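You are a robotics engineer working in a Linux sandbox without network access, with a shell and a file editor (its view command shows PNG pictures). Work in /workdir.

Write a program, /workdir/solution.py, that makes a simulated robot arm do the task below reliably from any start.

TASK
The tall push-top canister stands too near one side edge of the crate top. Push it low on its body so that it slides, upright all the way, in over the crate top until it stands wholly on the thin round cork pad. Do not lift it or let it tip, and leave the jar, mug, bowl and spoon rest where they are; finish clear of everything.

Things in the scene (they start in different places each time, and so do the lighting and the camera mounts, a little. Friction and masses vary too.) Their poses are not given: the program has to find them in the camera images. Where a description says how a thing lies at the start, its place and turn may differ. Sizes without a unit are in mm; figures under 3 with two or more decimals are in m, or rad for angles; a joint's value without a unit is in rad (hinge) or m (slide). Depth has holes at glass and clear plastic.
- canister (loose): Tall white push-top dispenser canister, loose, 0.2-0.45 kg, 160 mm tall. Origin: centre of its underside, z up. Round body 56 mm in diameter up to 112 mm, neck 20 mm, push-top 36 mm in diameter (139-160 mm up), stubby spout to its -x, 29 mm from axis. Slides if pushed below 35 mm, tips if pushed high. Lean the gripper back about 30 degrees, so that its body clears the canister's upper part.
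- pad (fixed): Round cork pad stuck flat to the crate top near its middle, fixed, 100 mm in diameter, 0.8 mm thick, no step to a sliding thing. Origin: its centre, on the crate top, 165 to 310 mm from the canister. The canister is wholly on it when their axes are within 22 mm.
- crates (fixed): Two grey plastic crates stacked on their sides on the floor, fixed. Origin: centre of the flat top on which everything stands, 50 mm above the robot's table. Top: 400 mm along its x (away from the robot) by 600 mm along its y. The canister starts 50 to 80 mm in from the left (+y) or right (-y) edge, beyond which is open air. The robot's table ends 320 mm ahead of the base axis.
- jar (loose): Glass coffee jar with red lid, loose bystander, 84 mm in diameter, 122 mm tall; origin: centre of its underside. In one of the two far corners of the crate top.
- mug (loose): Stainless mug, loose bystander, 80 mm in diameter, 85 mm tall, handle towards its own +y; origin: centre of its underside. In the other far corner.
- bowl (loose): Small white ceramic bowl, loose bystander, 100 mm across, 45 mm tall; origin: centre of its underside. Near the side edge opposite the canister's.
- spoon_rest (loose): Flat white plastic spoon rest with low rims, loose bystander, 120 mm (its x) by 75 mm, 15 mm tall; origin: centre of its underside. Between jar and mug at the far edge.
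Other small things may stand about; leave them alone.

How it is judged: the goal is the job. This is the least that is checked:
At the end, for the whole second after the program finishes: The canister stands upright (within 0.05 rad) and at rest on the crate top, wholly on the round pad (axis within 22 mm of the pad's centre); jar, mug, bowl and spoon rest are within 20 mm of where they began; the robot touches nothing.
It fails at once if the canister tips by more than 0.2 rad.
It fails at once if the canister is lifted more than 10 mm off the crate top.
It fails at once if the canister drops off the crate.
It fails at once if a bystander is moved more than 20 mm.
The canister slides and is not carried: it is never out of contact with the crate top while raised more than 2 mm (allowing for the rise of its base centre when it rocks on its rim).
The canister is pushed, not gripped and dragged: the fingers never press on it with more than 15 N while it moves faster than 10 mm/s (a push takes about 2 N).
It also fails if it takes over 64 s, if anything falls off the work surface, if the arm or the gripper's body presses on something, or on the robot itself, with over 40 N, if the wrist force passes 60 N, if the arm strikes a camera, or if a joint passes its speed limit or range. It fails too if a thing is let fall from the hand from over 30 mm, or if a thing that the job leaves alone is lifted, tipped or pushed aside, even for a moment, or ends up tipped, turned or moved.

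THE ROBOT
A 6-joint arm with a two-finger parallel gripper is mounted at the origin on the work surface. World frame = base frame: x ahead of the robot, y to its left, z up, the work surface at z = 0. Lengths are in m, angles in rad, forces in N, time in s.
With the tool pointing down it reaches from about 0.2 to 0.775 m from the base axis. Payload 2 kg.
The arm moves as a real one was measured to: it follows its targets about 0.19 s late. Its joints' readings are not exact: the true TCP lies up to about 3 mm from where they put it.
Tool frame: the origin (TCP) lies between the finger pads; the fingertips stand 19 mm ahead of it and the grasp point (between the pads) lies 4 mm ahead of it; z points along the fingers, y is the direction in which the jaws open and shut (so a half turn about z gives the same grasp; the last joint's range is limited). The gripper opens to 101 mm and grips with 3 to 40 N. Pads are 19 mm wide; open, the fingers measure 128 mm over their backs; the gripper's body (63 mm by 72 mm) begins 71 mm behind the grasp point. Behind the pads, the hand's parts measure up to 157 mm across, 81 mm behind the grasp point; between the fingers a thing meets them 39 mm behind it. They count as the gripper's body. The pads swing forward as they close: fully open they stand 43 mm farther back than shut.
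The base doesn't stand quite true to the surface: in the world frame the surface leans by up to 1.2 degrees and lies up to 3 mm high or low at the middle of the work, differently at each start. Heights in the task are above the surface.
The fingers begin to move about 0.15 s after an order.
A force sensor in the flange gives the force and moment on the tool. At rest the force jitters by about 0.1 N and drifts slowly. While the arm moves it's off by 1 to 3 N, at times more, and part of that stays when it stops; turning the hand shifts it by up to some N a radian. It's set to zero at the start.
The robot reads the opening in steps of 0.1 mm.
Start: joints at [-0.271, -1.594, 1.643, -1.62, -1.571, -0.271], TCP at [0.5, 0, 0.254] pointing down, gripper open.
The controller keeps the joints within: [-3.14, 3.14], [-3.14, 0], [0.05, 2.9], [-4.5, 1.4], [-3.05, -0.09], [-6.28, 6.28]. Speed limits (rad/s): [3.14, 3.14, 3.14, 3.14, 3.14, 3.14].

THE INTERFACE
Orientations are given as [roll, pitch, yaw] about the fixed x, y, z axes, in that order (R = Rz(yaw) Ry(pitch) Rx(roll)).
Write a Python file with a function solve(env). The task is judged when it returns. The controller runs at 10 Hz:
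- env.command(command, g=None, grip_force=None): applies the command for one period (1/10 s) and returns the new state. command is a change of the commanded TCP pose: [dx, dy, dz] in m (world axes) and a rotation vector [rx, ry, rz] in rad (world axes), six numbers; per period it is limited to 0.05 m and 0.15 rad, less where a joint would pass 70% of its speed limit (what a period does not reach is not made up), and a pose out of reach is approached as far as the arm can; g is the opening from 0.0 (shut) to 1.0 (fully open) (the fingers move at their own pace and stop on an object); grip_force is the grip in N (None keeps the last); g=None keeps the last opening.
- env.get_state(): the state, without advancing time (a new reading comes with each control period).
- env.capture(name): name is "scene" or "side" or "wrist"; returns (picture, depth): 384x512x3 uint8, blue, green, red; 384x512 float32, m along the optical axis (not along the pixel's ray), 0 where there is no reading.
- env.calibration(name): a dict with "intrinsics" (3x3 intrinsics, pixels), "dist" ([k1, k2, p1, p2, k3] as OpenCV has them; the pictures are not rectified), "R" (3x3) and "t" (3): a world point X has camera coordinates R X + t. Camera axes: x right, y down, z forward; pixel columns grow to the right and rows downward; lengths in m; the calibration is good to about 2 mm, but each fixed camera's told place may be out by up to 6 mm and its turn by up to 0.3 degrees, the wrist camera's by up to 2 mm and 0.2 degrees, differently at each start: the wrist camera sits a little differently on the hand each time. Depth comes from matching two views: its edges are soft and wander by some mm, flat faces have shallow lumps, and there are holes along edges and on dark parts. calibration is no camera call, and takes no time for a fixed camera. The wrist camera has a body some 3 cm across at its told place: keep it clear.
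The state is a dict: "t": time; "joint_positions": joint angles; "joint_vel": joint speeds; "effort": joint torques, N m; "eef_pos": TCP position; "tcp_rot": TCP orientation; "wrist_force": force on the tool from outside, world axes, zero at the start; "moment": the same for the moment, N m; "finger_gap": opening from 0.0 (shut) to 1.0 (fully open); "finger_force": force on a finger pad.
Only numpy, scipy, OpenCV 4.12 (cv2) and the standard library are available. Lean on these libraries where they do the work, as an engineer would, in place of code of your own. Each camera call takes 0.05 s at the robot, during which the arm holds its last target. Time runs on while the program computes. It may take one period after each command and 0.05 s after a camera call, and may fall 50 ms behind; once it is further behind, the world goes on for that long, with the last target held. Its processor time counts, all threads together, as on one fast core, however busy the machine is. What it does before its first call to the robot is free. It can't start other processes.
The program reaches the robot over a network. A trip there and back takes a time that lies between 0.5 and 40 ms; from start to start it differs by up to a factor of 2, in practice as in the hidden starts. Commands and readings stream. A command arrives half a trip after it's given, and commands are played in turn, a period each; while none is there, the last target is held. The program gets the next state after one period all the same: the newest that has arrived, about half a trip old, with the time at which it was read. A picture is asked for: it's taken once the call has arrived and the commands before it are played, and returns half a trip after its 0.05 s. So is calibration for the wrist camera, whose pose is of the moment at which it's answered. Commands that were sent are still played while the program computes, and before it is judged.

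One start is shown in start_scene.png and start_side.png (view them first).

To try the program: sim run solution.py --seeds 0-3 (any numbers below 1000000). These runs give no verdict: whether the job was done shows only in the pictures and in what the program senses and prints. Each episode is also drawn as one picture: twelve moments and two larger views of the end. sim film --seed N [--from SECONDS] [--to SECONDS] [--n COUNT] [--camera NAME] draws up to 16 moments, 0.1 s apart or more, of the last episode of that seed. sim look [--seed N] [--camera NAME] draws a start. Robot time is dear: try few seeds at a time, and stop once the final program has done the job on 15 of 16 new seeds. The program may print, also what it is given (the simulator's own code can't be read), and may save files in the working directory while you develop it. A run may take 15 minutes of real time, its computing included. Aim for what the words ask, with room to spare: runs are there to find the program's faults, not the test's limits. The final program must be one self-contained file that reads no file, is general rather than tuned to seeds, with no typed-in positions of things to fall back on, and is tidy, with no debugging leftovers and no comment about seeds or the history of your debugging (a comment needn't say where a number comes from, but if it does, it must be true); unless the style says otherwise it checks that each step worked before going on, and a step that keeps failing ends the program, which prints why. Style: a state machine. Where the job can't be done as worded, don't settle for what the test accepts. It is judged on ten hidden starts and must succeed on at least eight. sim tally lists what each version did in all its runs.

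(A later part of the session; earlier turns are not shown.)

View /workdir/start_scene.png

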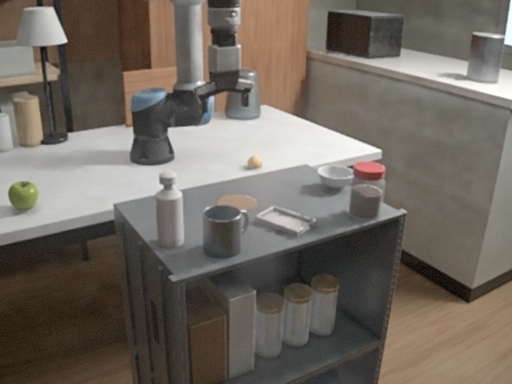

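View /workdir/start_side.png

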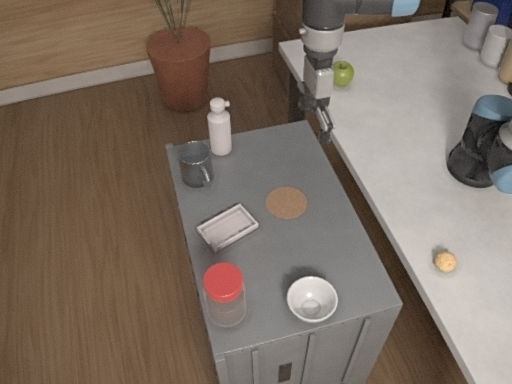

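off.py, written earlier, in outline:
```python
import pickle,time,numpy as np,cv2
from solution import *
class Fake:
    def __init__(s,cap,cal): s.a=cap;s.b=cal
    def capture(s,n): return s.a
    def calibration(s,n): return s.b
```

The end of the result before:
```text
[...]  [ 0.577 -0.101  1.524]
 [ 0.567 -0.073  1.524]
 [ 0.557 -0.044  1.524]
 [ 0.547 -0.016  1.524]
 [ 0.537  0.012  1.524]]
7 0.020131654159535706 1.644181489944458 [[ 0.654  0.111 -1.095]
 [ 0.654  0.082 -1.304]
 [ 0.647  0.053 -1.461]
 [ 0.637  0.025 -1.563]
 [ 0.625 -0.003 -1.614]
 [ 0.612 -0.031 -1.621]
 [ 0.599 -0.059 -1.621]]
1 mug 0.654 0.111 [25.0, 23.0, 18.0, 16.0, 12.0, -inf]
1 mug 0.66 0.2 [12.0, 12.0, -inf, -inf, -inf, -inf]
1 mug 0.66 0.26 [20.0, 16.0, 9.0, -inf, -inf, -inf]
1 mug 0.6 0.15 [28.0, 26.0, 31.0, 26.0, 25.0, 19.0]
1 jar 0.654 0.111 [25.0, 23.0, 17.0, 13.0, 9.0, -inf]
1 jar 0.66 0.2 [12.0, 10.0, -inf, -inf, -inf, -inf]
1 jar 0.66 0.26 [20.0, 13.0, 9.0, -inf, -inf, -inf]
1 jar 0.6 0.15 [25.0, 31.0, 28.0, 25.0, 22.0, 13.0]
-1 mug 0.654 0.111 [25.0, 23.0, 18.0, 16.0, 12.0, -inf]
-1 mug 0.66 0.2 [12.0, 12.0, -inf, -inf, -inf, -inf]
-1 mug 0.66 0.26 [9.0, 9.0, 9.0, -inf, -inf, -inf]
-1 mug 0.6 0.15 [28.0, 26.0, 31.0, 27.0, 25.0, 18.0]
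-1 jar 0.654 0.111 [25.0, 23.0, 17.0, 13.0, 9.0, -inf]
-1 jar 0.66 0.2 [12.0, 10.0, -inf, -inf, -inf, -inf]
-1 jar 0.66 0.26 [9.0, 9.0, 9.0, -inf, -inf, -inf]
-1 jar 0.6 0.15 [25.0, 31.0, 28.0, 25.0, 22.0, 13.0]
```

```bash
cd /workdir; cat solution.py wrap.txt > dev.py; sim run dev.py --seeds 12,106; python3 - <<'E'
import pickle,cv2,numpy as np
rows=[]
for k in (8,9):
    caps,log=pickle.load(open(f'data/r{k}.pkl','rb'))
    w=[c[1][0] for c in caps if c[0]=='wrist']
    c=[c for c in caps if c[0]=='side']
    d=np.clip(cv2.absdiff(c[0][1][0],c[-1][1][0]).astype(int)*3,0,255).astype('u1')
    rows.append(np.hstack([w[2],w[3],w[-1],d]))
cv2.imwrite('v.png',np.vstack(rows))
E
```

View /workdir/v.png

```text
seed 12: ran (25.35 s, 0.24 s of it while the program computed)
  peaks (forces smoothed over 0.04 s; joint_speed as a share of its limit): {'wrist_N': 1.2, 'joint_speed': 0.4}
  printed:
    [ 1.7 s] canister at [ 0.598 -0.157], pad at [0.532 0.026]
    [ 1.7 s] pushing 194 mm, clearance 24 mm
    [ 7.1 s]   sight along -1.8 lat 3.1 dlevel 0.7 F [ 2.1 -0.5 -0.2]
    [10.1 s]   sight along -0.5 lat 0.4 dlevel 0.2 F [ 2.4 -1.9 -0.9]
    [12.0 s]   sight along -0.5 lat 0.5 dlevel -0.1 F [ 2.5 -1.7 -0.9]
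    [13.9 s]   sight along -0.6 lat 0.4 dlevel -0.0 F [ 2.5 -1.5 -0.9]
    [15.6 s]   sight along -0.6 lat 0.5 dlevel 0.0 F [ 2.5 -1.7 -0.9]
    [17.2 s]   sight along -0.5 lat 0.4 dlevel 0.1 F [ 2.2 -1.7 -1.2]
    [23.7 s] the canister is upright, 3.7 mm from the pad's centre
    [23.7 s] done
    dump 8
seed 106: ran (26.0 s, 1.18 s of it while the program computed)
  peaks (forces smoothed over 0.04 s; joint_speed as a share of its limit): {'wrist_N': 1.12, 'joint_speed': 0.43}
  printed:
    [ 1.7 s] canister at [0.654 0.111], pad at [ 0.59  -0.082]
    [ 1.7 s] pushing 204 mm, clearance 20 mm
    [ 7.3 s]   sight along -0.3 lat -1.8 dlevel -0.2 F [ 3.4 -1.5  0.1]
    [10.4 s]   sight along -1.5 lat 1.4 dlevel 0.0 F [ 3.9 -0.7 -0.1]
    [12.3 s]   sight along -1.6 lat 1.4 dlevel -0.0 F [ 4.5 -1.8 -0.7]
    [14.1 s]   sight along -1.7 lat 1.2 dlevel 0.3 F [ 4.6 -2.3 -0.7]
    [16.0 s]   sight along -1.8 lat 1.3 dlevel 0.2 F [ 4.7 -2.3 -0.9]
    [17.9 s]   sight along -1.9 lat 1.2 dlevel 0.2 F [ 4.7 -2.6 -0.4]
    [24.4 s] the canister is upright, 3.6 mm from the pad's centre
    [24.4 s] done
    dump 9
seed 12 drawn, picture: /workdir/pics/film_22_12.png
seed 106 drawn, picture: /workdir/pics/film_22_106.png
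2 run
```

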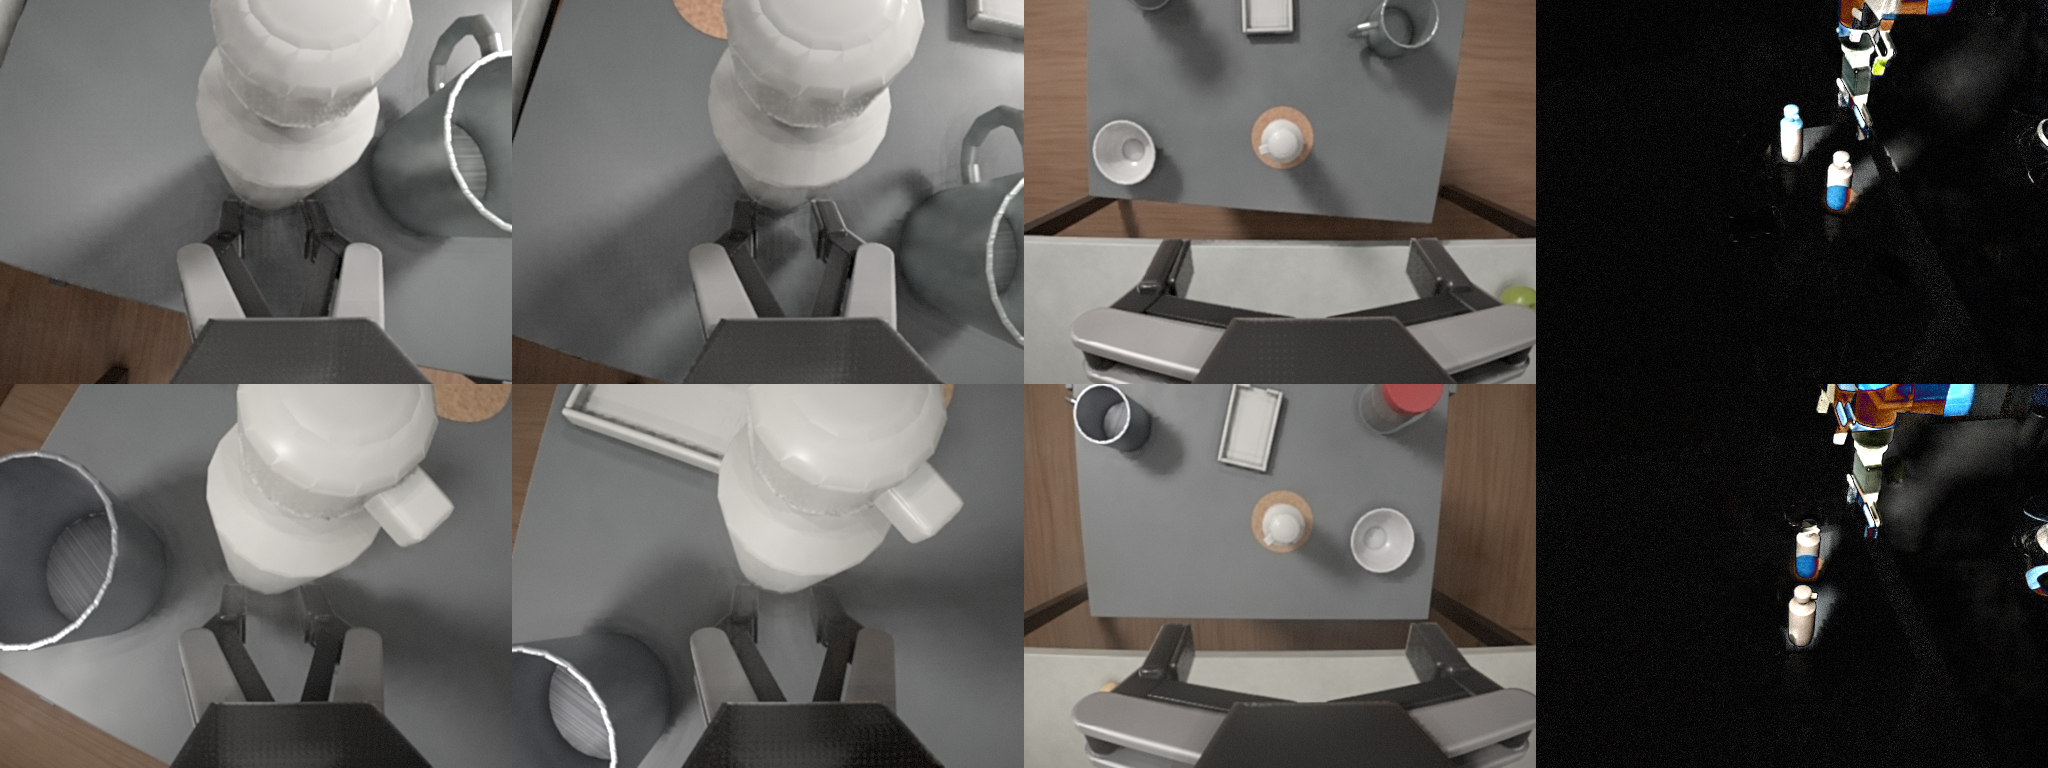

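```bash
cd /workdir; sed -n 1,80p solution.py; sed -n '/^# -* planning/,$p' solution.py; awk 'length>100' solution.py
```

```text
"""Push the canister across the crate top onto the cork pad.

The hand leans back and pushes low with both fingertips. They are held apart, but
by less than the canister's diameter, so the canister centres itself between them
and cannot be gripped.

    SURVEY -> INSPECT -> PLAN -> APPROACH -> PUSH -> RETREAT -> VERIFY -> done
                          ^---------------------------------------'

Lengths are in m, angles in rad; "height" is measured from the crate top.
"""
from dataclasses import dataclass

import cv2
import numpy as np
from scipy.interpolate import CubicHermiteSpline
from scipy.optimize import least_squares
from scipy.spatial import cKDTree
from scipy.spatial.transform import Rotation

# The things.
TABLE_END_X = 0.320
CRATE_TOP_Z = 0.050
CRATE_AREA = 0.400 * 0.600
PAD_RADIUS = 0.050
CAN_RADIUS = 0.028
CAN_HEIGHT = 0.160
CAN_PROFILE = np.array([(0.028, 0.0), (0.028, 0.112), (0.012, 0.123), (0.018, 0.139),
                        (0.018, 0.153), (0.013, 0.160), (0.0, 0.160)])  # radius, height
LID_MIN_HEIGHT = 0.100  # of the bystanders, only the jar is taller
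JAR_BEYOND_LID = 0.006

# The robot.
PERIOD = 0.1
FULL_OPENING = 0.101
SHOULDER_Z, WRIST_OFFSET, WRIST_LINK, WRIST_TO_TCP = 0.1625, 0.1333, 0.0997, 0.314
MAX_SPAN = 0.795  # shoulder to first wrist joint, with the elbow still bent

# The hand while it pushes.
GAP = 0.030
TIP_AHEAD = 0.016  # of the TCP, at this gap
TIP_HALF_WIDTH = 0.0095
HAND_BOXES = np.array([  # tool frame: lowest corner, highest corner
    [(-0.012, -0.029, -0.015), (0.012, 0.029, TIP_AHEAD)],
    [(-0.015, -0.044, -0.080), (0.015, 0.044, -0.015)],
    [(-0.036, -0.040, -0.220), (0.036, 0.040, -0.067)]])
LEAN = np.radians(30)
CONTACT_HEIGHT = 0.019
PUSH_HEIGHT = CONTACT_HEIGHT + TIP_AHEAD * np.cos(LEAN) - TIP_HALF_WIDTH * np.sin(LEAN)
SEAT = (TIP_AHEAD * np.sin(LEAN) + TIP_HALF_WIDTH * np.cos(LEAN)
        + np.sqrt(CAN_RADIUS ** 2 - (GAP / 2) ** 2))  # TCP to the seated canister's axis

# The job.
VIEW_HEIGHT, VIEW_LEAN = 0.380, 0.22
VIEW_SHIFTS = np.array([(-0.03, 0.0), (-0.11, 0.0), (-0.06, 0.07), (-0.06, -0.07)])
STANDOFF = 0.020
SIGHT_HEIGHT = 0.060
HOVER_HEIGHT = 0.210
LEG_LENGTH = 0.060
MAX_SKEW = 0.7 * np.arcsin(GAP / 2 / CAN_RADIUS)  # travel stays between the tips' contact normals
SKEWS = MAX_SKEW * np.linspace(-1, 1, 5)
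BENDS = np.linspace(-0.8, 0.8, 9)
LENGTH_PER_BEND = 0.080  # m of path needed for each rad of bend
BEND_COST = 0.005  # m of clearance that a rad of bend or skew has to gain
GOOD_CLEARANCE, MIN_CLEARANCE = 0.025, 0.008
TRAVEL_SPEED, DESCENT_SPEED, PUSH_SPEED, CONTACT_SPEED = 0.20, 0.09, 0.035, 0.018
TURN_SPEED = 0.7
FORCE_LIMIT = 10.0
SEAT_TOLERANCE = 0.012
GOOD_OFFSET, MAX_OFFSET = 0.010, 0.017
MAX_SETBACKS = len(VIEW_SHIFTS)
MAX_PUSHES = 3
LAST_PUSH_START = 42.0  # s


class Failure(Exception):
    """The job cannot go on."""


class Setback(Exception):
# ------------------------------------------------------------------ planning

def push_path(start, goal, bend, end_bend, skew):
    """Places (canister's x and y, hand's heading) along a cubic curve from start to goal.

    The curve sets out bend, and arrives end_bend, off the straight line. The hand
    starts skew off the curve and turns only as far as needed to stay within MAX_SKEW.
    """
    chord = goal - start
    length = np.linalg.norm(chord)
    direction = np.arctan2(chord[1], chord[0])
    curve = CubicHermiteSpline([0, 1], [start, goal], [length * unit(direction + bend),
                                                       length * unit(direction + end_bend)])
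    s = np.linspace(0, 1, int(length / 0.005) + 2)
    tangents = curve(s, 1)
    travel = np.unwrap(np.arctan2(tangents[:, 1], tangents[:, 0]))
    headings = [travel[0] + skew]
    for angle in travel[1:]:
        headings.append(np.clip(headings[-1], angle - MAX_SKEW, angle + MAX_SKEW))
    return np.c_[curve(s), headings]


def hand_pose(surface, place, back=0.0, height=PUSH_HEIGHT, lean=LEAN):
    """The hand's pose behind a canister place, drawn back from contact by back."""
    xy = place[:2] - (SEAT + back) * unit(place[2])
    return surface.point(xy, height), hand_rotation(place[2], lean)


def descent(surface, place):
    """Poses from upright above the canister's top to leaning just behind it."""
    return [hand_pose(surface, place, STANDOFF, height, lean) for height, lean in
            zip(np.linspace(HOVER_HEIGHT, SIGHT_HEIGHT, 7), np.linspace(0, LEAN, 7))]


def hand_distance(points, pose):
    position, rotation = pose
    local = ((points - position) @ rotation.as_matrix())[:, None]
    outside = local - np.clip(local, HAND_BOXES[:, 0], HAND_BOXES[:, 1])
    return np.linalg.norm(outside, axis=2).min(axis=1)


def within_reach(pose):
    position, rotation = pose
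    tool = rotation.apply([0, 0, 1])
    wrist = position - WRIST_TO_TCP * tool
    radius = np.hypot(*wrist[:2])
    if radius < 2 * WRIST_OFFSET:
        return False
    pan = np.arctan2(wrist[1], wrist[0]) - np.arcsin(WRIST_OFFSET / radius)
    sideways = np.array([-np.sin(pan), np.cos(pan), 0])
    link = np.cross(tool, sideways)
    joint = wrist - WRIST_LINK * link / np.linalg.norm(link) - WRIST_OFFSET * sideways
    return np.linalg.norm(joint - (0, 0, SHOULDER_Z)) < MAX_SPAN


def path_clearance(surface, path, obstacles):
    """Least gap from hand or canister to an obstacle; minus infinity if out of reach."""
    poses = [hand_pose(surface, place) for place in (*path[::2], path[-1])]
    for place in path[[0, -1]]:
        poses += [*descent(surface, place), hand_pose(surface, place, STANDOFF)]
    if not all(map(within_reach, poses)):
        return -np.inf
    gaps = cKDTree(path[:, :2]).query(obstacles[:, :2])[0]
    near = obstacles[gaps < 0.16]
    return min((gaps - CAN_RADIUS).min(initial=np.inf),
               *(hand_distance(near, pose).min(initial=np.inf) for pose in poses))


def plan_push(surface, start, goal, obstacles):
    """The path that best combines clearance and straightness, and its clearance."""
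    max_bend = np.linalg.norm(goal - start) / LENGTH_PER_BEND
    shapes = {(bend, end_bend, skew) for bend in BENDS if abs(bend) <= max_bend
              for end_bend in (0.0, -bend) for skew in SKEWS}
    best_score, best = -np.inf, (None, -np.inf)
    for cost, shape in sorted((BEND_COST * np.abs(shape).sum(), shape) for shape in shapes):
        if GOOD_CLEARANCE - cost <= best_score:
            break
        path = push_path(start, goal, *shape)
        clearance = path_clearance(surface, path, obstacles)
        score = min(clearance, GOOD_CLEARANCE) - cost
        if clearance >= MIN_CLEARANCE and score > best_score:
            best_score, best = score, (path, clearance)
    return best


# -------------------------------------------------------------------- motion

class Arm:
    """Streams smooth moves and keeps track of the commanded pose."""

    def __init__(self, env):
        self.env = env
        self.state = env.get_state()
        self.target = self.pose()
        self.opening = 1.0

    def pose(self):
        return np.array(self.state["eef_pos"]), Rotation.from_euler("xyz", self.state["tcp_rot"])

    def force(self):
        return np.array(self.state["wrist_force"])

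    def step(self, pose):
        shift = pose[0] - self.target[0]
        turn = (pose[1] * self.target[1].inv()).as_rotvec()
        self.state = self.env.command([*shift, *turn], g=self.opening)
        self.target = pose

    def settle(self):
        for _ in range(15):
            self.step(self.target)
            if np.abs(self.state["joint_vel"]).max() < 0.006:
                break

    def follow(self, poses, speed, guarded=False):
        """Move through poses and stop. A guarded move ends early on an unexpected load."""
        rest_force = self.force()
        poses = [self.target, *poses]
        turns = [(b[1] * a[1].inv()).as_rotvec() for a, b in zip(poses, poses[1:])]
        shifts = np.diff([position for position, _ in poses], axis=0)
        times = np.cumsum([0, *np.maximum(np.linalg.norm(shifts, axis=1) / speed,
                                          np.linalg.norm(turns, axis=1) / TURN_SPEED) + 1e-6])
        steps = max(4, int(np.ceil(times[-1] / PERIOD)))
        for s in np.linspace(0, 1, steps + 1)[1:]:
            at = np.interp(times[-1] * s * s * (3 - 2 * s), times, np.arange(len(poses)))
            i = min(int(at), len(turns) - 1)
            self.step((poses[i][0] + (at - i) * shifts[i],
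                       Rotation.from_rotvec((at - i) * turns[i]) * poses[i][1]))
            if guarded and np.linalg.norm(self.force() - rest_force) > FORCE_LIMIT:
                raise Setback("the hand met an unexpected force")
        self.settle()
        reached = self.pose()
        if (np.linalg.norm(reached[0] - self.target[0]) > 0.003
                or (reached[1] * self.target[1].inv()).magnitude() > 0.02):
            self.target = reached
            raise Setback("the arm did not reach its target")


# ------------------------------------------------------------- state machine

class Job:
    """Each state does one step, checks it and returns the next state (None when done)."""

    def __init__(self, env):
        self.arm = Arm(env)
        self.cameras = Cameras(env)
        self.crate_centre = self.surface = self.obstacles = None
        self.canister = self.pad = self.path = None
        self.overviews = []
        self.pushes = 0
        self.setbacks = 0  # in a row

    def run(self):
        state = self.survey
        while state:
            try:
                state = state()
                self.setbacks = 0
            except Setback as setback:
                self.report(f"{state.__name__}: {setback}")
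                self.setbacks += 1
                if self.setbacks >= MAX_SETBACKS:
                    raise Failure(f"{state.__name__} keeps failing: {setback}") from None
                if state in (self.approach, self.push):
                    state = self.retreat

    def report(self, text):
        print(f"[{self.arm.state['t']:4.1f} s] {text}")

    def offset(self):
        return np.linalg.norm(self.canister - self.pad)

    def look_down(self, xy):
        """A wrist view from above xy, fingers open; from a new place after each setback."""
        position = np.array([*(xy + VIEW_SHIFTS[self.setbacks]), CRATE_TOP_Z + VIEW_HEIGHT])
        self.arm.opening = 1.0
        self.arm.follow([(position, hand_rotation(0, VIEW_LEAN))], TRAVEL_SPEED)
        return self.cameras.view("wrist")

    def measure(self, view):
        self.surface, _ = fit_surface(view)
        self.canister = find_canister(view, self.surface, self.crate_centre)
        self.pad = find_pad(view, self.surface)

    def sight_canister(self, expected):
        """Measure the canister, and the crate top's level, from close behind it."""
        view = self.cameras.view("wrist")
        points = view.points[::2, ::2].reshape(-1, 3)
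        points = points[np.linalg.norm(points[:, :2] - expected, axis=1) < 0.10]
        heights = self.surface.flatten(points)[:, 2]
        heights = heights[np.abs(heights) < 0.010]
        if len(heights) < 200:
            raise Setback("the crate top is not at the expected level")
        self.surface.level += np.median(heights)
        points = points[hand_distance(points, self.arm.pose()) > 0.004]
        self.canister = fit_canister(self.surface.flatten(points), expected)
        error = np.linalg.norm(self.canister - expected)
        if error > SEAT_TOLERANCE:
            raise Setback(f"the canister is {error * 1000:.0f} mm from its expected place")

    def survey(self):
        """Find the crate with the fixed cameras."""
        self.crate_centre = find_crate_centre([self.cameras.view(n) for n in ("scene", "side")])
        return self.inspect

    def inspect(self):
        """Measure everything on the crate top with the wrist camera."""
        self.overviews.append(self.look_down(self.crate_centre))
        self.measure(self.overviews[-1])
        self.obstacles = np.vstack([find_obstacles(view, self.surface, self.canister)
                                    for view in self.overviews])
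        self.report(f"canister at {self.canister.round(3)}, pad at {self.pad.round(3)}")
        return self.plan

    def plan(self):
        """Choose a path. A canister that is on the pad, if off centre, may be left there."""
        if self.pushes >= MAX_PUSHES or self.arm.state["t"] > LAST_PUSH_START:
            reason = "no pushes or time are left"
        else:
            self.path, clearance = plan_push(self.surface, self.canister, self.pad, self.obstacles)
            if self.path is not None:
                self.report(f"pushing {self.offset() * 1000:.0f} mm, "
                            f"clearance {clearance * 1000:.0f} mm")
                self.pushes += 1
                return self.approach
            reason = "no push is both clear and within reach"
        if self.offset() <= MAX_OFFSET:
            return None
        raise Failure(f"the canister is {self.offset() * 1000:.0f} mm off and {reason}")

    def approach(self):
        """Bring the fingertips down behind the canister."""
        hover, *down = descent(self.surface, self.path[0])
        self.arm.opening = GAP / FULL_OPENING
        self.arm.follow([hover], TRAVEL_SPEED)
        if abs(self.arm.state["finger_gap"] * FULL_OPENING - GAP) > 0.003:
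            raise Setback("the fingers did not reach the pushing gap")
        self.arm.follow(down, DESCENT_SPEED, guarded=True)
        self.sight_canister(self.path[0, :2])
        # Start the path at the canister as seen from close by.
        fade = np.linspace(1, 0, len(self.path))[:, None]
        self.path[:, :2] += fade * (self.canister - self.path[0, :2])
        self.arm.follow([hand_pose(self.surface, self.path[0], STANDOFF)], PUSH_SPEED,
                        guarded=True)
        return self.push

    def push(self):
        """Push in short legs, checking after each that the canister sits between the tips."""
        seating, rest = self.path[:2], self.path[2:]
        legs = np.array_split(rest, int(self.offset() / LEG_LENGTH) + 1) if len(rest) else []
        for leg, speed in [(seating, CONTACT_SPEED)] + [(leg, PUSH_SPEED) for leg in legs]:
            self.arm.follow([hand_pose(self.surface, place) for place in leg], speed, guarded=True)
            self.sight_canister(leg[-1, :2])
        return self.retreat

    def retreat(self):
        """Draw back from the canister and rise the way the hand came down."""
        position, rotation = self.arm.target
        if self.surface.flatten(position)[2] < HOVER_HEIGHT - 0.01:
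            heading = rotation.as_euler("xyz")[2]
            place = np.array([*(position[:2] + SEAT * unit(heading)), heading])
            self.arm.follow([(position - (*(STANDOFF * unit(heading)), 0), rotation)], PUSH_SPEED)
            self.arm.follow([pose for pose in descent(self.surface, place)[::-1]
                             if pose[0][2] > position[2]], DESCENT_SPEED)
        return self.verify

    def verify(self):
        """Measure canister and pad in one picture, with the hand well clear."""
        self.measure(self.look_down(self.pad))
        self.report(f"the canister is upright, {self.offset() * 1000:.1f} mm from the pad's centre")
        return None if self.offset() <= GOOD_OFFSET else self.plan


def solve(env):
    job = Job(env)
    try:
        job.run()
        job.report("done")
    except Failure as failure:
        job.report(f"giving up: {failure}")
```

```bash
cd /workdir; cat > off5.py <<'E'
from off import *
from scipy.spatial.transform import Rotation as Ro
ims=[]
for k in (3,4,5,6,8,9):
    caps,log=pickle.load(open(f'data/r{k}.pkl','rb'))
    out=[]
    for c in caps:
        st=c[3]
        if c[0]!='wrist' or st['eef_pos'][2]>.2: continue
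        v=V(c[1],c[2]); s,_=fit_surface(v); R=Ro.from_euler('xyz',st['tcp_rot'])
        e=st['eef_pos'][:2]+(SEAT+(STANDOFF if st['eef_pos'][2]>.095 else 0))*unit(st['tcp_rot'][2])
        p=v.points[::2,::2].reshape(-1,3);p=p[np.linalg.norm(p[:,:2]-e,axis=1)<.1];p=s.flatten(p[hand_distance(p,(st['eef_pos'],R))>.004])
        a=fit_canister(p,e);p=p[(np.linalg.norm(p[:,:2]-e,axis=1)<.048)&(p[:,2]>.015)&(p[:,2]<.17)]
        out.append((len(p),round(float(np.mean(profile_distance(a,p)<.003)),2),round(float(p[:,2].max()),3)))
    print(k,out)
E
python3 off5.py; sim run solution.py --seeds 200-207
```

```text
3 [(5063, 0.99, 0.162), (8297, 0.99, 0.162), (8297, 0.99, 0.162), (8349, 0.99, 0.162), (8352, 0.99, 0.162), (8330, 0.99, 0.162)]
4 [(5485, 0.97, 0.163), (8160, 0.99, 0.162), (8215, 0.99, 0.162), (8231, 0.99, 0.162), (8240, 0.99, 0.162), (8272, 0.99, 0.162)]
5 [(5113, 0.97, 0.161), (8550, 0.99, 0.161), (8622, 0.99, 0.161), (8681, 0.99, 0.161), (8750, 0.98, 0.161), (8765, 0.98, 0.161), (5032, 0.92, 0.161), (8879, 0.91, 0.161), (8866, 0.91, 0.161)]
6 [(5210, 0.99, 0.162), (8590, 0.99, 0.162), (8624, 0.99, 0.162), (8638, 0.99, 0.162), (8619, 0.99, 0.161), (8600, 0.99, 0.161), (5426, 0.94, 0.162), (9441, 0.92, 0.161), (9139, 0.92, 0.162)]
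8 [(5098, 0.99, 0.162), (8292, 0.99, 0.162), (8312, 0.99, 0.162), (8275, 0.99, 0.162), (8281, 0.99, 0.162), (8321, 0.99, 0.162)]
9 [(5407, 0.93, 0.162), (9493, 0.92, 0.162), (9500, 0.92, 0.162), (9452, 0.92, 0.162), (9458, 0.92, 0.162), (9439, 0.92, 0.162)]
seed 200: ran (23.61 s, 0.24 s of it while the program computed)
  peaks (forces smoothed over 0.04 s; joint_speed as a share of its limit): {'wrist_N': 0.79, 'joint_speed': 0.41}
  printed:
    [ 1.6 s] canister at [0.547 0.193], pad at [0.558 0.028]
    [ 1.6 s] pushing 165 mm, clearance 108 mm
    [22.1 s] the canister is upright, 3.0 mm from the pad's centre
    [22.1 s] done
seed 201: ran (26.12 s, 0.11 s of it while the program computed)
  peaks (forces smoothed over 0.04 s; joint_speed as a share of its limit): {'wrist_N': 1.18, 'joint_speed': 0.45}
  printed:
    [ 1.7 s] canister at [ 0.496 -0.233], pad at [0.571 0.004]
    [ 1.7 s] pushing 248 mm, clearance 80 mm
    [24.7 s] the canister is upright, 2.4 mm from the pad's centre
    [24.7 s] done
seed 202: ran (27.26 s, 0.59 s of it while the program computed)
  peaks (forces smoothed over 0.04 s; joint_speed as a share of its limit): {'wrist_N': 0.99, 'joint_speed': 0.35}
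  printed:
    [ 1.6 s] canister at [ 0.68  -0.135], pad at [ 0.531 -0.015]
    [ 1.6 s] pushing 192 mm, clearance 10 mm
    [25.9 s] the canister is upright, 3.0 mm from the pad's centre
    [25.9 s] done
seed 203: ran (28.59 s, 0.26 s of it while the program computed)
  peaks (forces smoothed over 0.04 s; joint_speed as a share of its limit): {'wrist_N': 1.12, 'joint_speed': 0.38}
  printed:
    [ 1.7 s] canister at [ 0.615 -0.235], pad at [0.544 0.026]
    [ 1.7 s] pushing 271 mm, clearance 61 mm
    [27.1 s] the canister is upright, 2.0 mm from the pad's centre
    [27.1 s] done
seed 204: ran (27.4 s, 0.12 s of it while the program computed)
  peaks (forces smoothed over 0.04 s; joint_speed as a share of its limit): {'wrist_N': 1.18, 'joint_speed': 0.38}
  printed:
    [ 1.6 s] canister at [ 0.616 -0.203], pad at [0.513 0.009]
    [ 1.6 s] pushing 235 mm, clearance 41 mm
    [26.0 s] the canister is upright, 2.3 mm from the pad's centre
    [26.0 s] done
seed 205: ran (24.51 s, 0.17 s of it while the program computed)
  peaks (forces smoothed over 0.04 s; joint_speed as a share of its limit): {'wrist_N': 1.27, 'joint_speed': 0.38}
  printed:
    [ 1.7 s] canister at [ 0.598 -0.214], pad at [ 0.55  -0.058]
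    [ 1.7 s] pushing 163 mm, clearance 69 mm
    [23.0 s] the canister is upright, 3.9 mm from the pad's centre
    [23.0 s] done
seed 206: ran (24.18 s, 0.17 s of it while the program computed)
  peaks (forces smoothed over 0.04 s; joint_speed as a share of its limit): {'wrist_N': 1.28, 'joint_speed': 0.4}
  printed:
    [ 1.7 s] canister at [0.552 0.133], pad at [ 0.583 -0.048]
    [ 1.7 s] pushing 184 mm, clearance 77 mm
    [22.7 s] the canister is upright, 3.0 mm from the pad's centre
    [22.7 s] done
seed 207: ran (23.72 s, 0.24 s of it while the program computed)
  peaks (forces smoothed over 0.04 s; joint_speed as a share of its limit): {'wrist_N': 0.76, 'joint_speed': 0.45}
  printed:
    [ 1.6 s] canister at [ 0.468 -0.157], pad at [ 0.569 -0.001]
    [ 1.6 s] pushing 186 mm, clearance 70 mm
    [22.3 s] the canister is upright, 4.2 mm from the pad's centre
    [22.3 s] done
seed 200 drawn, picture: /workdir/pics/film_30_200.png
seed 201 drawn, picture: /workdir/pics/film_30_201.png
seed 202 drawn, picture: /workdir/pics/film_30_202.png
seed 203 drawn, picture: /workdir/pics/film_30_203.png
seed 204 drawn, picture: /workdir/pics/film_30_204.png
seed 205 drawn, picture: /workdir/pics/film_30_205.png
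seed 206 drawn, picture: /workdir/pics/film_30_206.png
seed 207 drawn, picture: /workdir/pics/film_30_207.png
8 run
```

View /workdir/pics/film_30_202.png

```bash
cd /workdir; sim run solution.py --seeds 208-215
```

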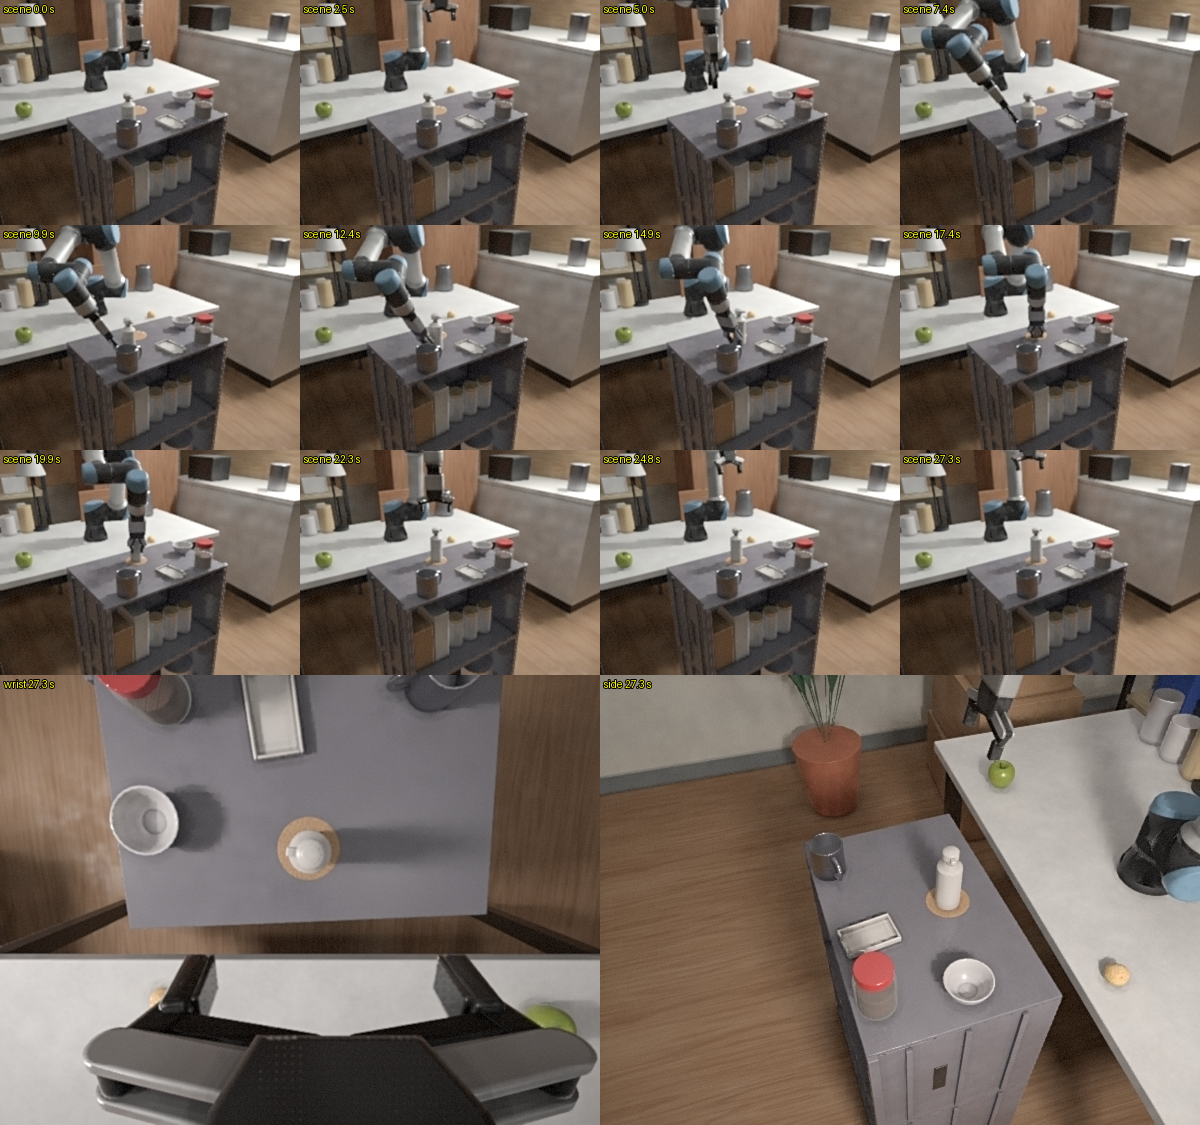

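```text
seed 208: ran (27.36 s, 0.12 s of it while the program computed)
  peaks (forces smoothed over 0.04 s; joint_speed as a share of its limit): {'wrist_N': 0.86, 'joint_speed': 0.41}
  printed:
    [ 1.9 s] canister at [0.636 0.28 ], pad at [0.589 0.046]
    [ 1.9 s] pushing 239 mm, clearance 40 mm
    [25.9 s] the canister is upright, 2.5 mm from the pad's centre
    [25.9 s] done
seed 209: ran (29.19 s, 0.17 s of it while the program computed)
  peaks (forces smoothed over 0.04 s; joint_speed as a share of its limit): {'wrist_N': 1.25, 'joint_speed': 0.39}
  printed:
    [ 1.6 s] canister at [ 0.602 -0.243], pad at [0.524 0.044]
    [ 1.6 s] pushing 297 mm, clearance 47 mm
    [27.8 s] the canister is upright, 3.1 mm from the pad's centre
    [27.8 s] done
seed 210: ran (23.97 s, 0.16 s of it while the program computed)
  peaks (forces smoothed over 0.04 s; joint_speed as a share of its limit): {'wrist_N': 1.71, 'joint_speed': 0.41}
  printed:
    [ 1.7 s] canister at [0.501 0.196], pad at [0.52  0.022]
    [ 1.7 s] pushing 175 mm, clearance 97 mm
    [22.6 s] the canister is upright, 2.4 mm from the pad's centre
    [22.6 s] done
seed 211: ran (23.78 s, 0.1 s of it while the program computed)
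  peaks (forces smoothed over 0.04 s; joint_speed as a share of its limit): {'wrist_N': 0.9, 'joint_speed': 0.47}
  printed:
    [ 1.6 s] canister at [0.481 0.229], pad at [0.535 0.035]
    [ 1.6 s] pushing 201 mm, clearance 127 mm
    [22.4 s] the canister is upright, 1.9 mm from the pad's centre
    [22.4 s] done
seed 212: ran (26.15 s, 0.09 s of it while the program computed)
  peaks (forces smoothed over 0.04 s; joint_speed as a share of its limit): {'wrist_N': 0.77, 'joint_speed': 0.4}
  printed:
    [ 1.6 s] canister at [ 0.573 -0.262], pad at [ 0.526 -0.061]
    [ 1.6 s] pushing 206 mm, clearance 115 mm
    [24.7 s] the canister is upright, 1.6 mm from the pad's centre
    [24.7 s] done
seed 213: ran (25.87 s, 0.21 s of it while the program computed)
  peaks (forces smoothed over 0.04 s; joint_speed as a share of its limit): {'wrist_N': 1.05, 'joint_speed': 0.39}
  printed:
    [ 1.6 s] canister at [ 0.581 -0.153], pad at [0.546 0.056]
    [ 1.6 s] pushing 212 mm, clearance 57 mm
    [24.4 s] the canister is upright, 2.5 mm from the pad's centre
    [24.4 s] done
seed 214: ran (20.44 s, 0.18 s of it while the program computed)
  peaks (forces smoothed over 0.04 s; joint_speed as a share of its limit): {'wrist_N': 1.2, 'joint_speed': 0.42}
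  printed:
    [ 1.6 s] canister at [0.485 0.114], pad at [0.535 0.016]
    [ 1.6 s] pushing 109 mm, clearance 121 mm
    [19.0 s] the canister is upright, 1.9 mm from the pad's centre
    [19.0 s] done
seed 215: ran (30.18 s, 0.18 s of it while the program computed)
  peaks (forces smoothed over 0.04 s; joint_speed as a share of its limit): {'wrist_N': 1.0, 'joint_speed': 0.41}
  printed:
    [ 1.7 s] canister at [0.638 0.206], pad at [ 0.563 -0.092]
    [ 1.7 s] pushing 307 mm, clearance 40 mm
    [28.7 s] the canister is upright, 1.8 mm from the pad's centre
    [28.7 s] done
seed 208 drawn, picture: /workdir/pics/film_38_208.png
seed 209 drawn, picture: /workdir/pics/film_38_209.png
seed 210 drawn, picture: /workdir/pics/film_38_210.png
seed 211 drawn, picture: /workdir/pics/film_38_211.png
seed 212 drawn, picture: /workdir/pics/film_38_212.png
seed 213 drawn, picture: /workdir/pics/film_38_213.png
seed 214 drawn, picture: /workdir/pics/film_38_214.png
seed 215 drawn, picture: /workdir/pics/film_38_215.png
8 run
```

```bash
cd /workdir; python3 - <<'E'
import cv2,numpy as np,glob
T=[]
for s in range(200,216):
    im=cv2.imread(glob.glob(f'pics/film_*_{s}.png')[0])
    side=im[755:1095,730:1130]
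    d=np.clip(cv2.absdiff(im[60:190,40:260],im[510:640,940:1160]).astype(int)*3,0,255).astype('u1')
    t=np.vstack([cv2.resize(side,(330,280)),cv2.resize(d,(330,195))]); cv2.putText(t,str(s),(5,20),0,.7,(0,255,255),2);T.append(t)
T+=[np.zeros_like(T[0])]*2
cv2.imwrite('v.png',np.vstack([np.hstack(T[i:i+6]) for i in (0,6,12)]))
E
sim tally; mkdir -p dev; mv an*.py off*.py probe.py view.py caps.py dev.py wrap.txt data h.png dev/; rm -rf __pycache__
```

View /workdir/v.png

```text
version 1, probe.py: 2 runs, on seeds 0-1; peak wrist force 0 N, highest fall 0 mm, largest shift of a thing to be left alone 0 mm
version 2, probe.py: 1 runs, on seeds 12; peak wrist force 1 N, highest fall 0 mm, largest shift of a thing to be left alone 0 mm
version 3, dev.py: 2 runs, on seeds 1,12; peak wrist force 1 N, highest fall 0 mm, largest shift of a thing to be left alone 0 mm
version 4, dev.py: 2 runs, on seeds 8,11; peak wrist force 2 N, highest fall 0 mm, largest shift of a thing to be left alone 0 mm
version 5, solution.py: 12 runs, on seeds 14,100-110; peak wrist force 1 N, highest fall 0 mm, largest shift of a thing to be left alone 0 mm
version 6, dev.py: 1 runs, on seeds 106; peak wrist force 1 N, highest fall 0 mm, largest shift of a thing to be left alone 0 mm
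version 7, dev.py: 2 runs, on seeds 12,106; peak wrist force 1 N, highest fall 0 mm, largest shift of a thing to be left alone 0 mm
version 8, solution.py as it stands: 16 runs, on seeds 200-215; peak wrist force 2 N, highest fall 0 mm, largest shift of a thing to be left alone 0 mm
```

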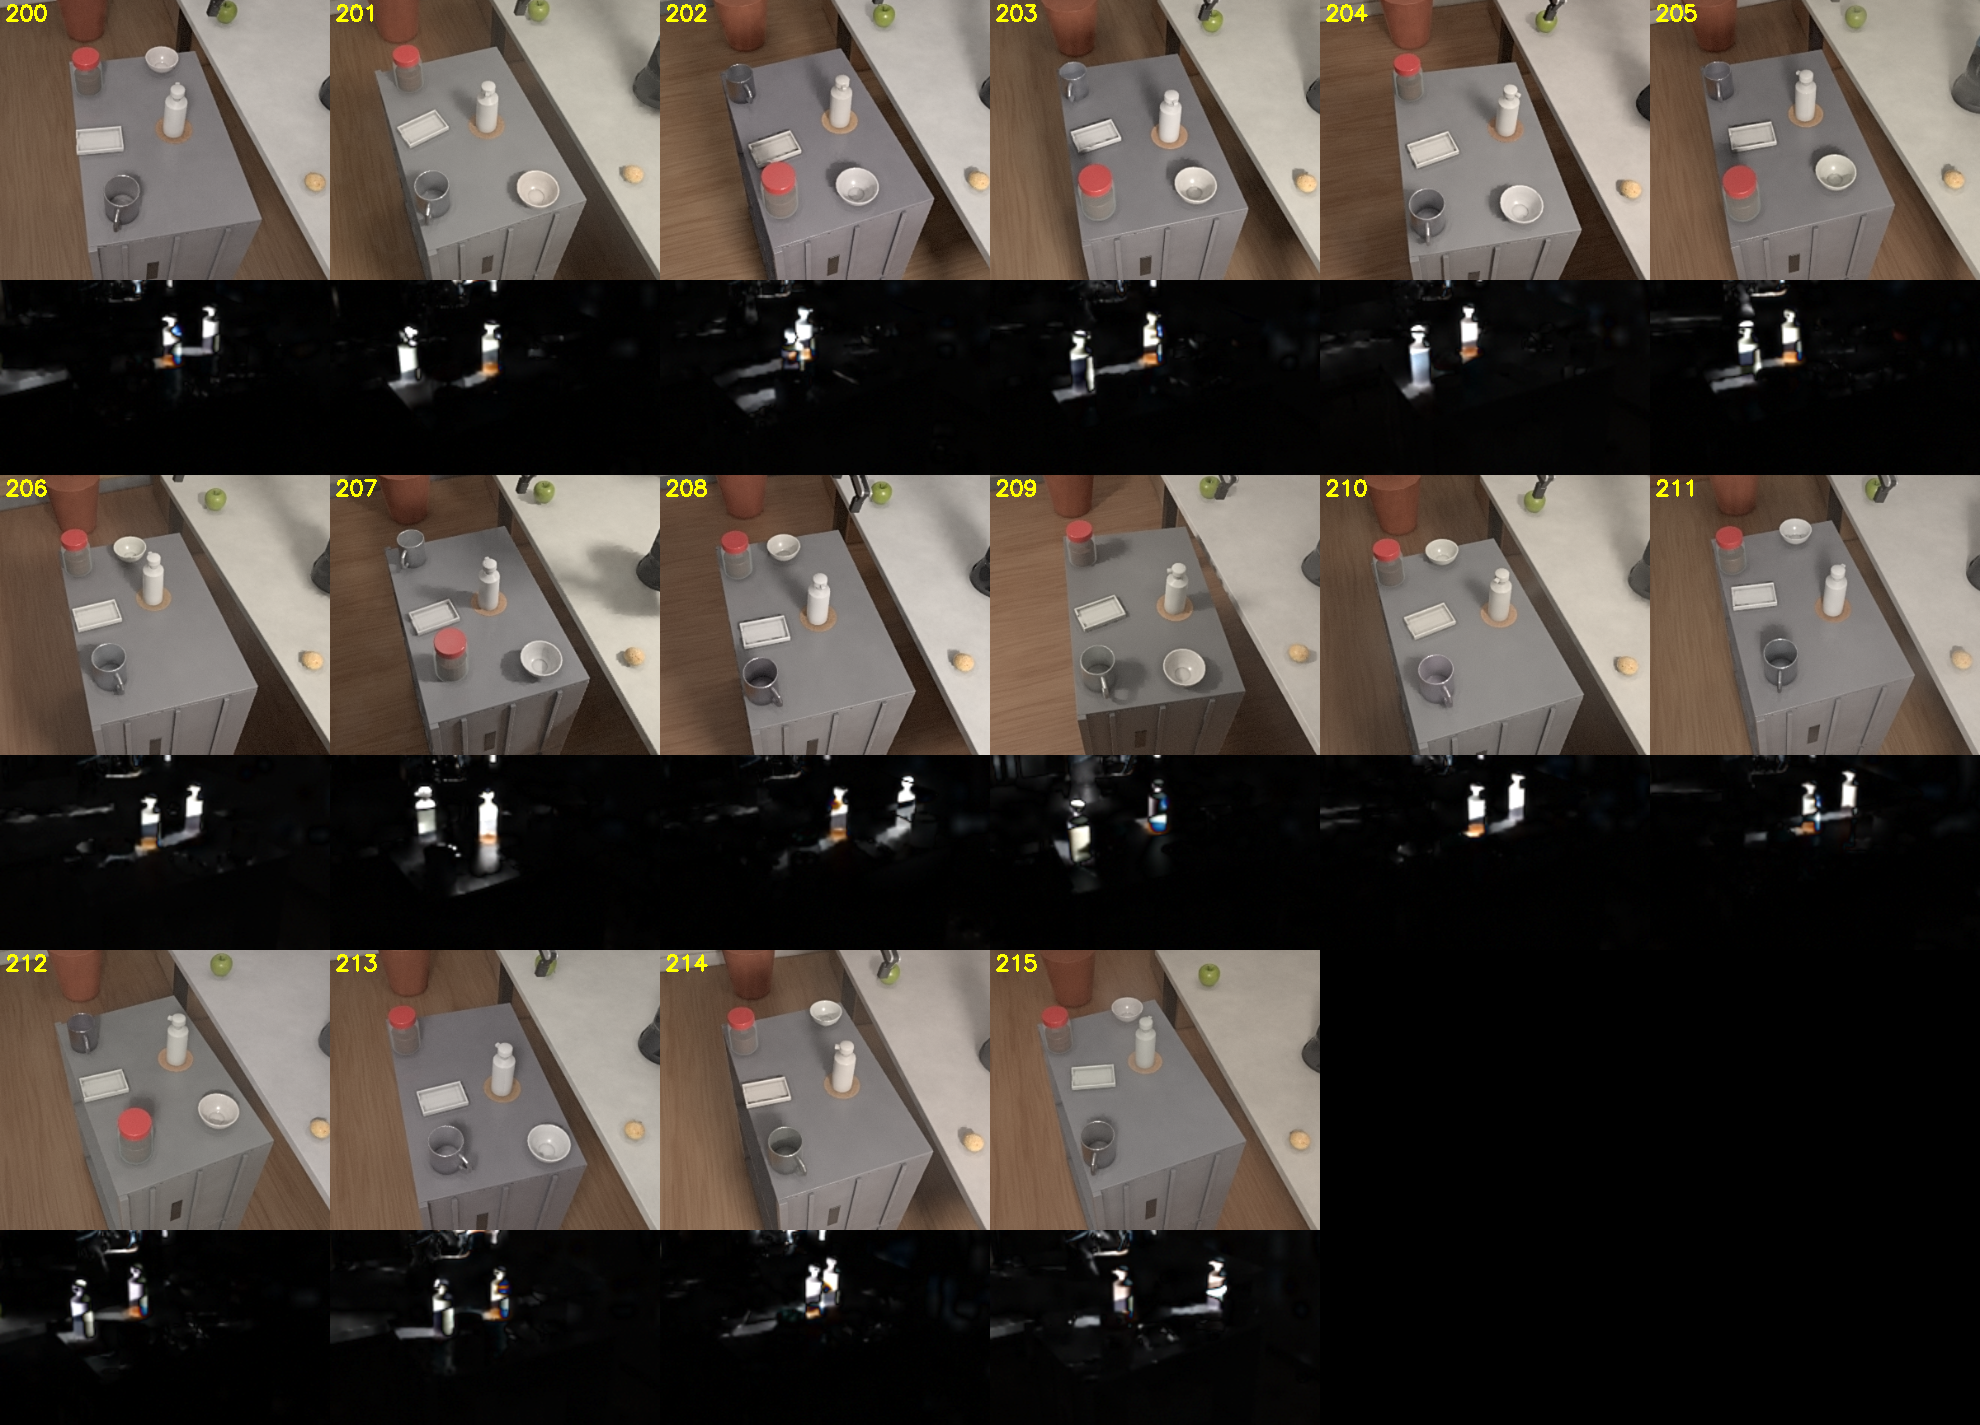

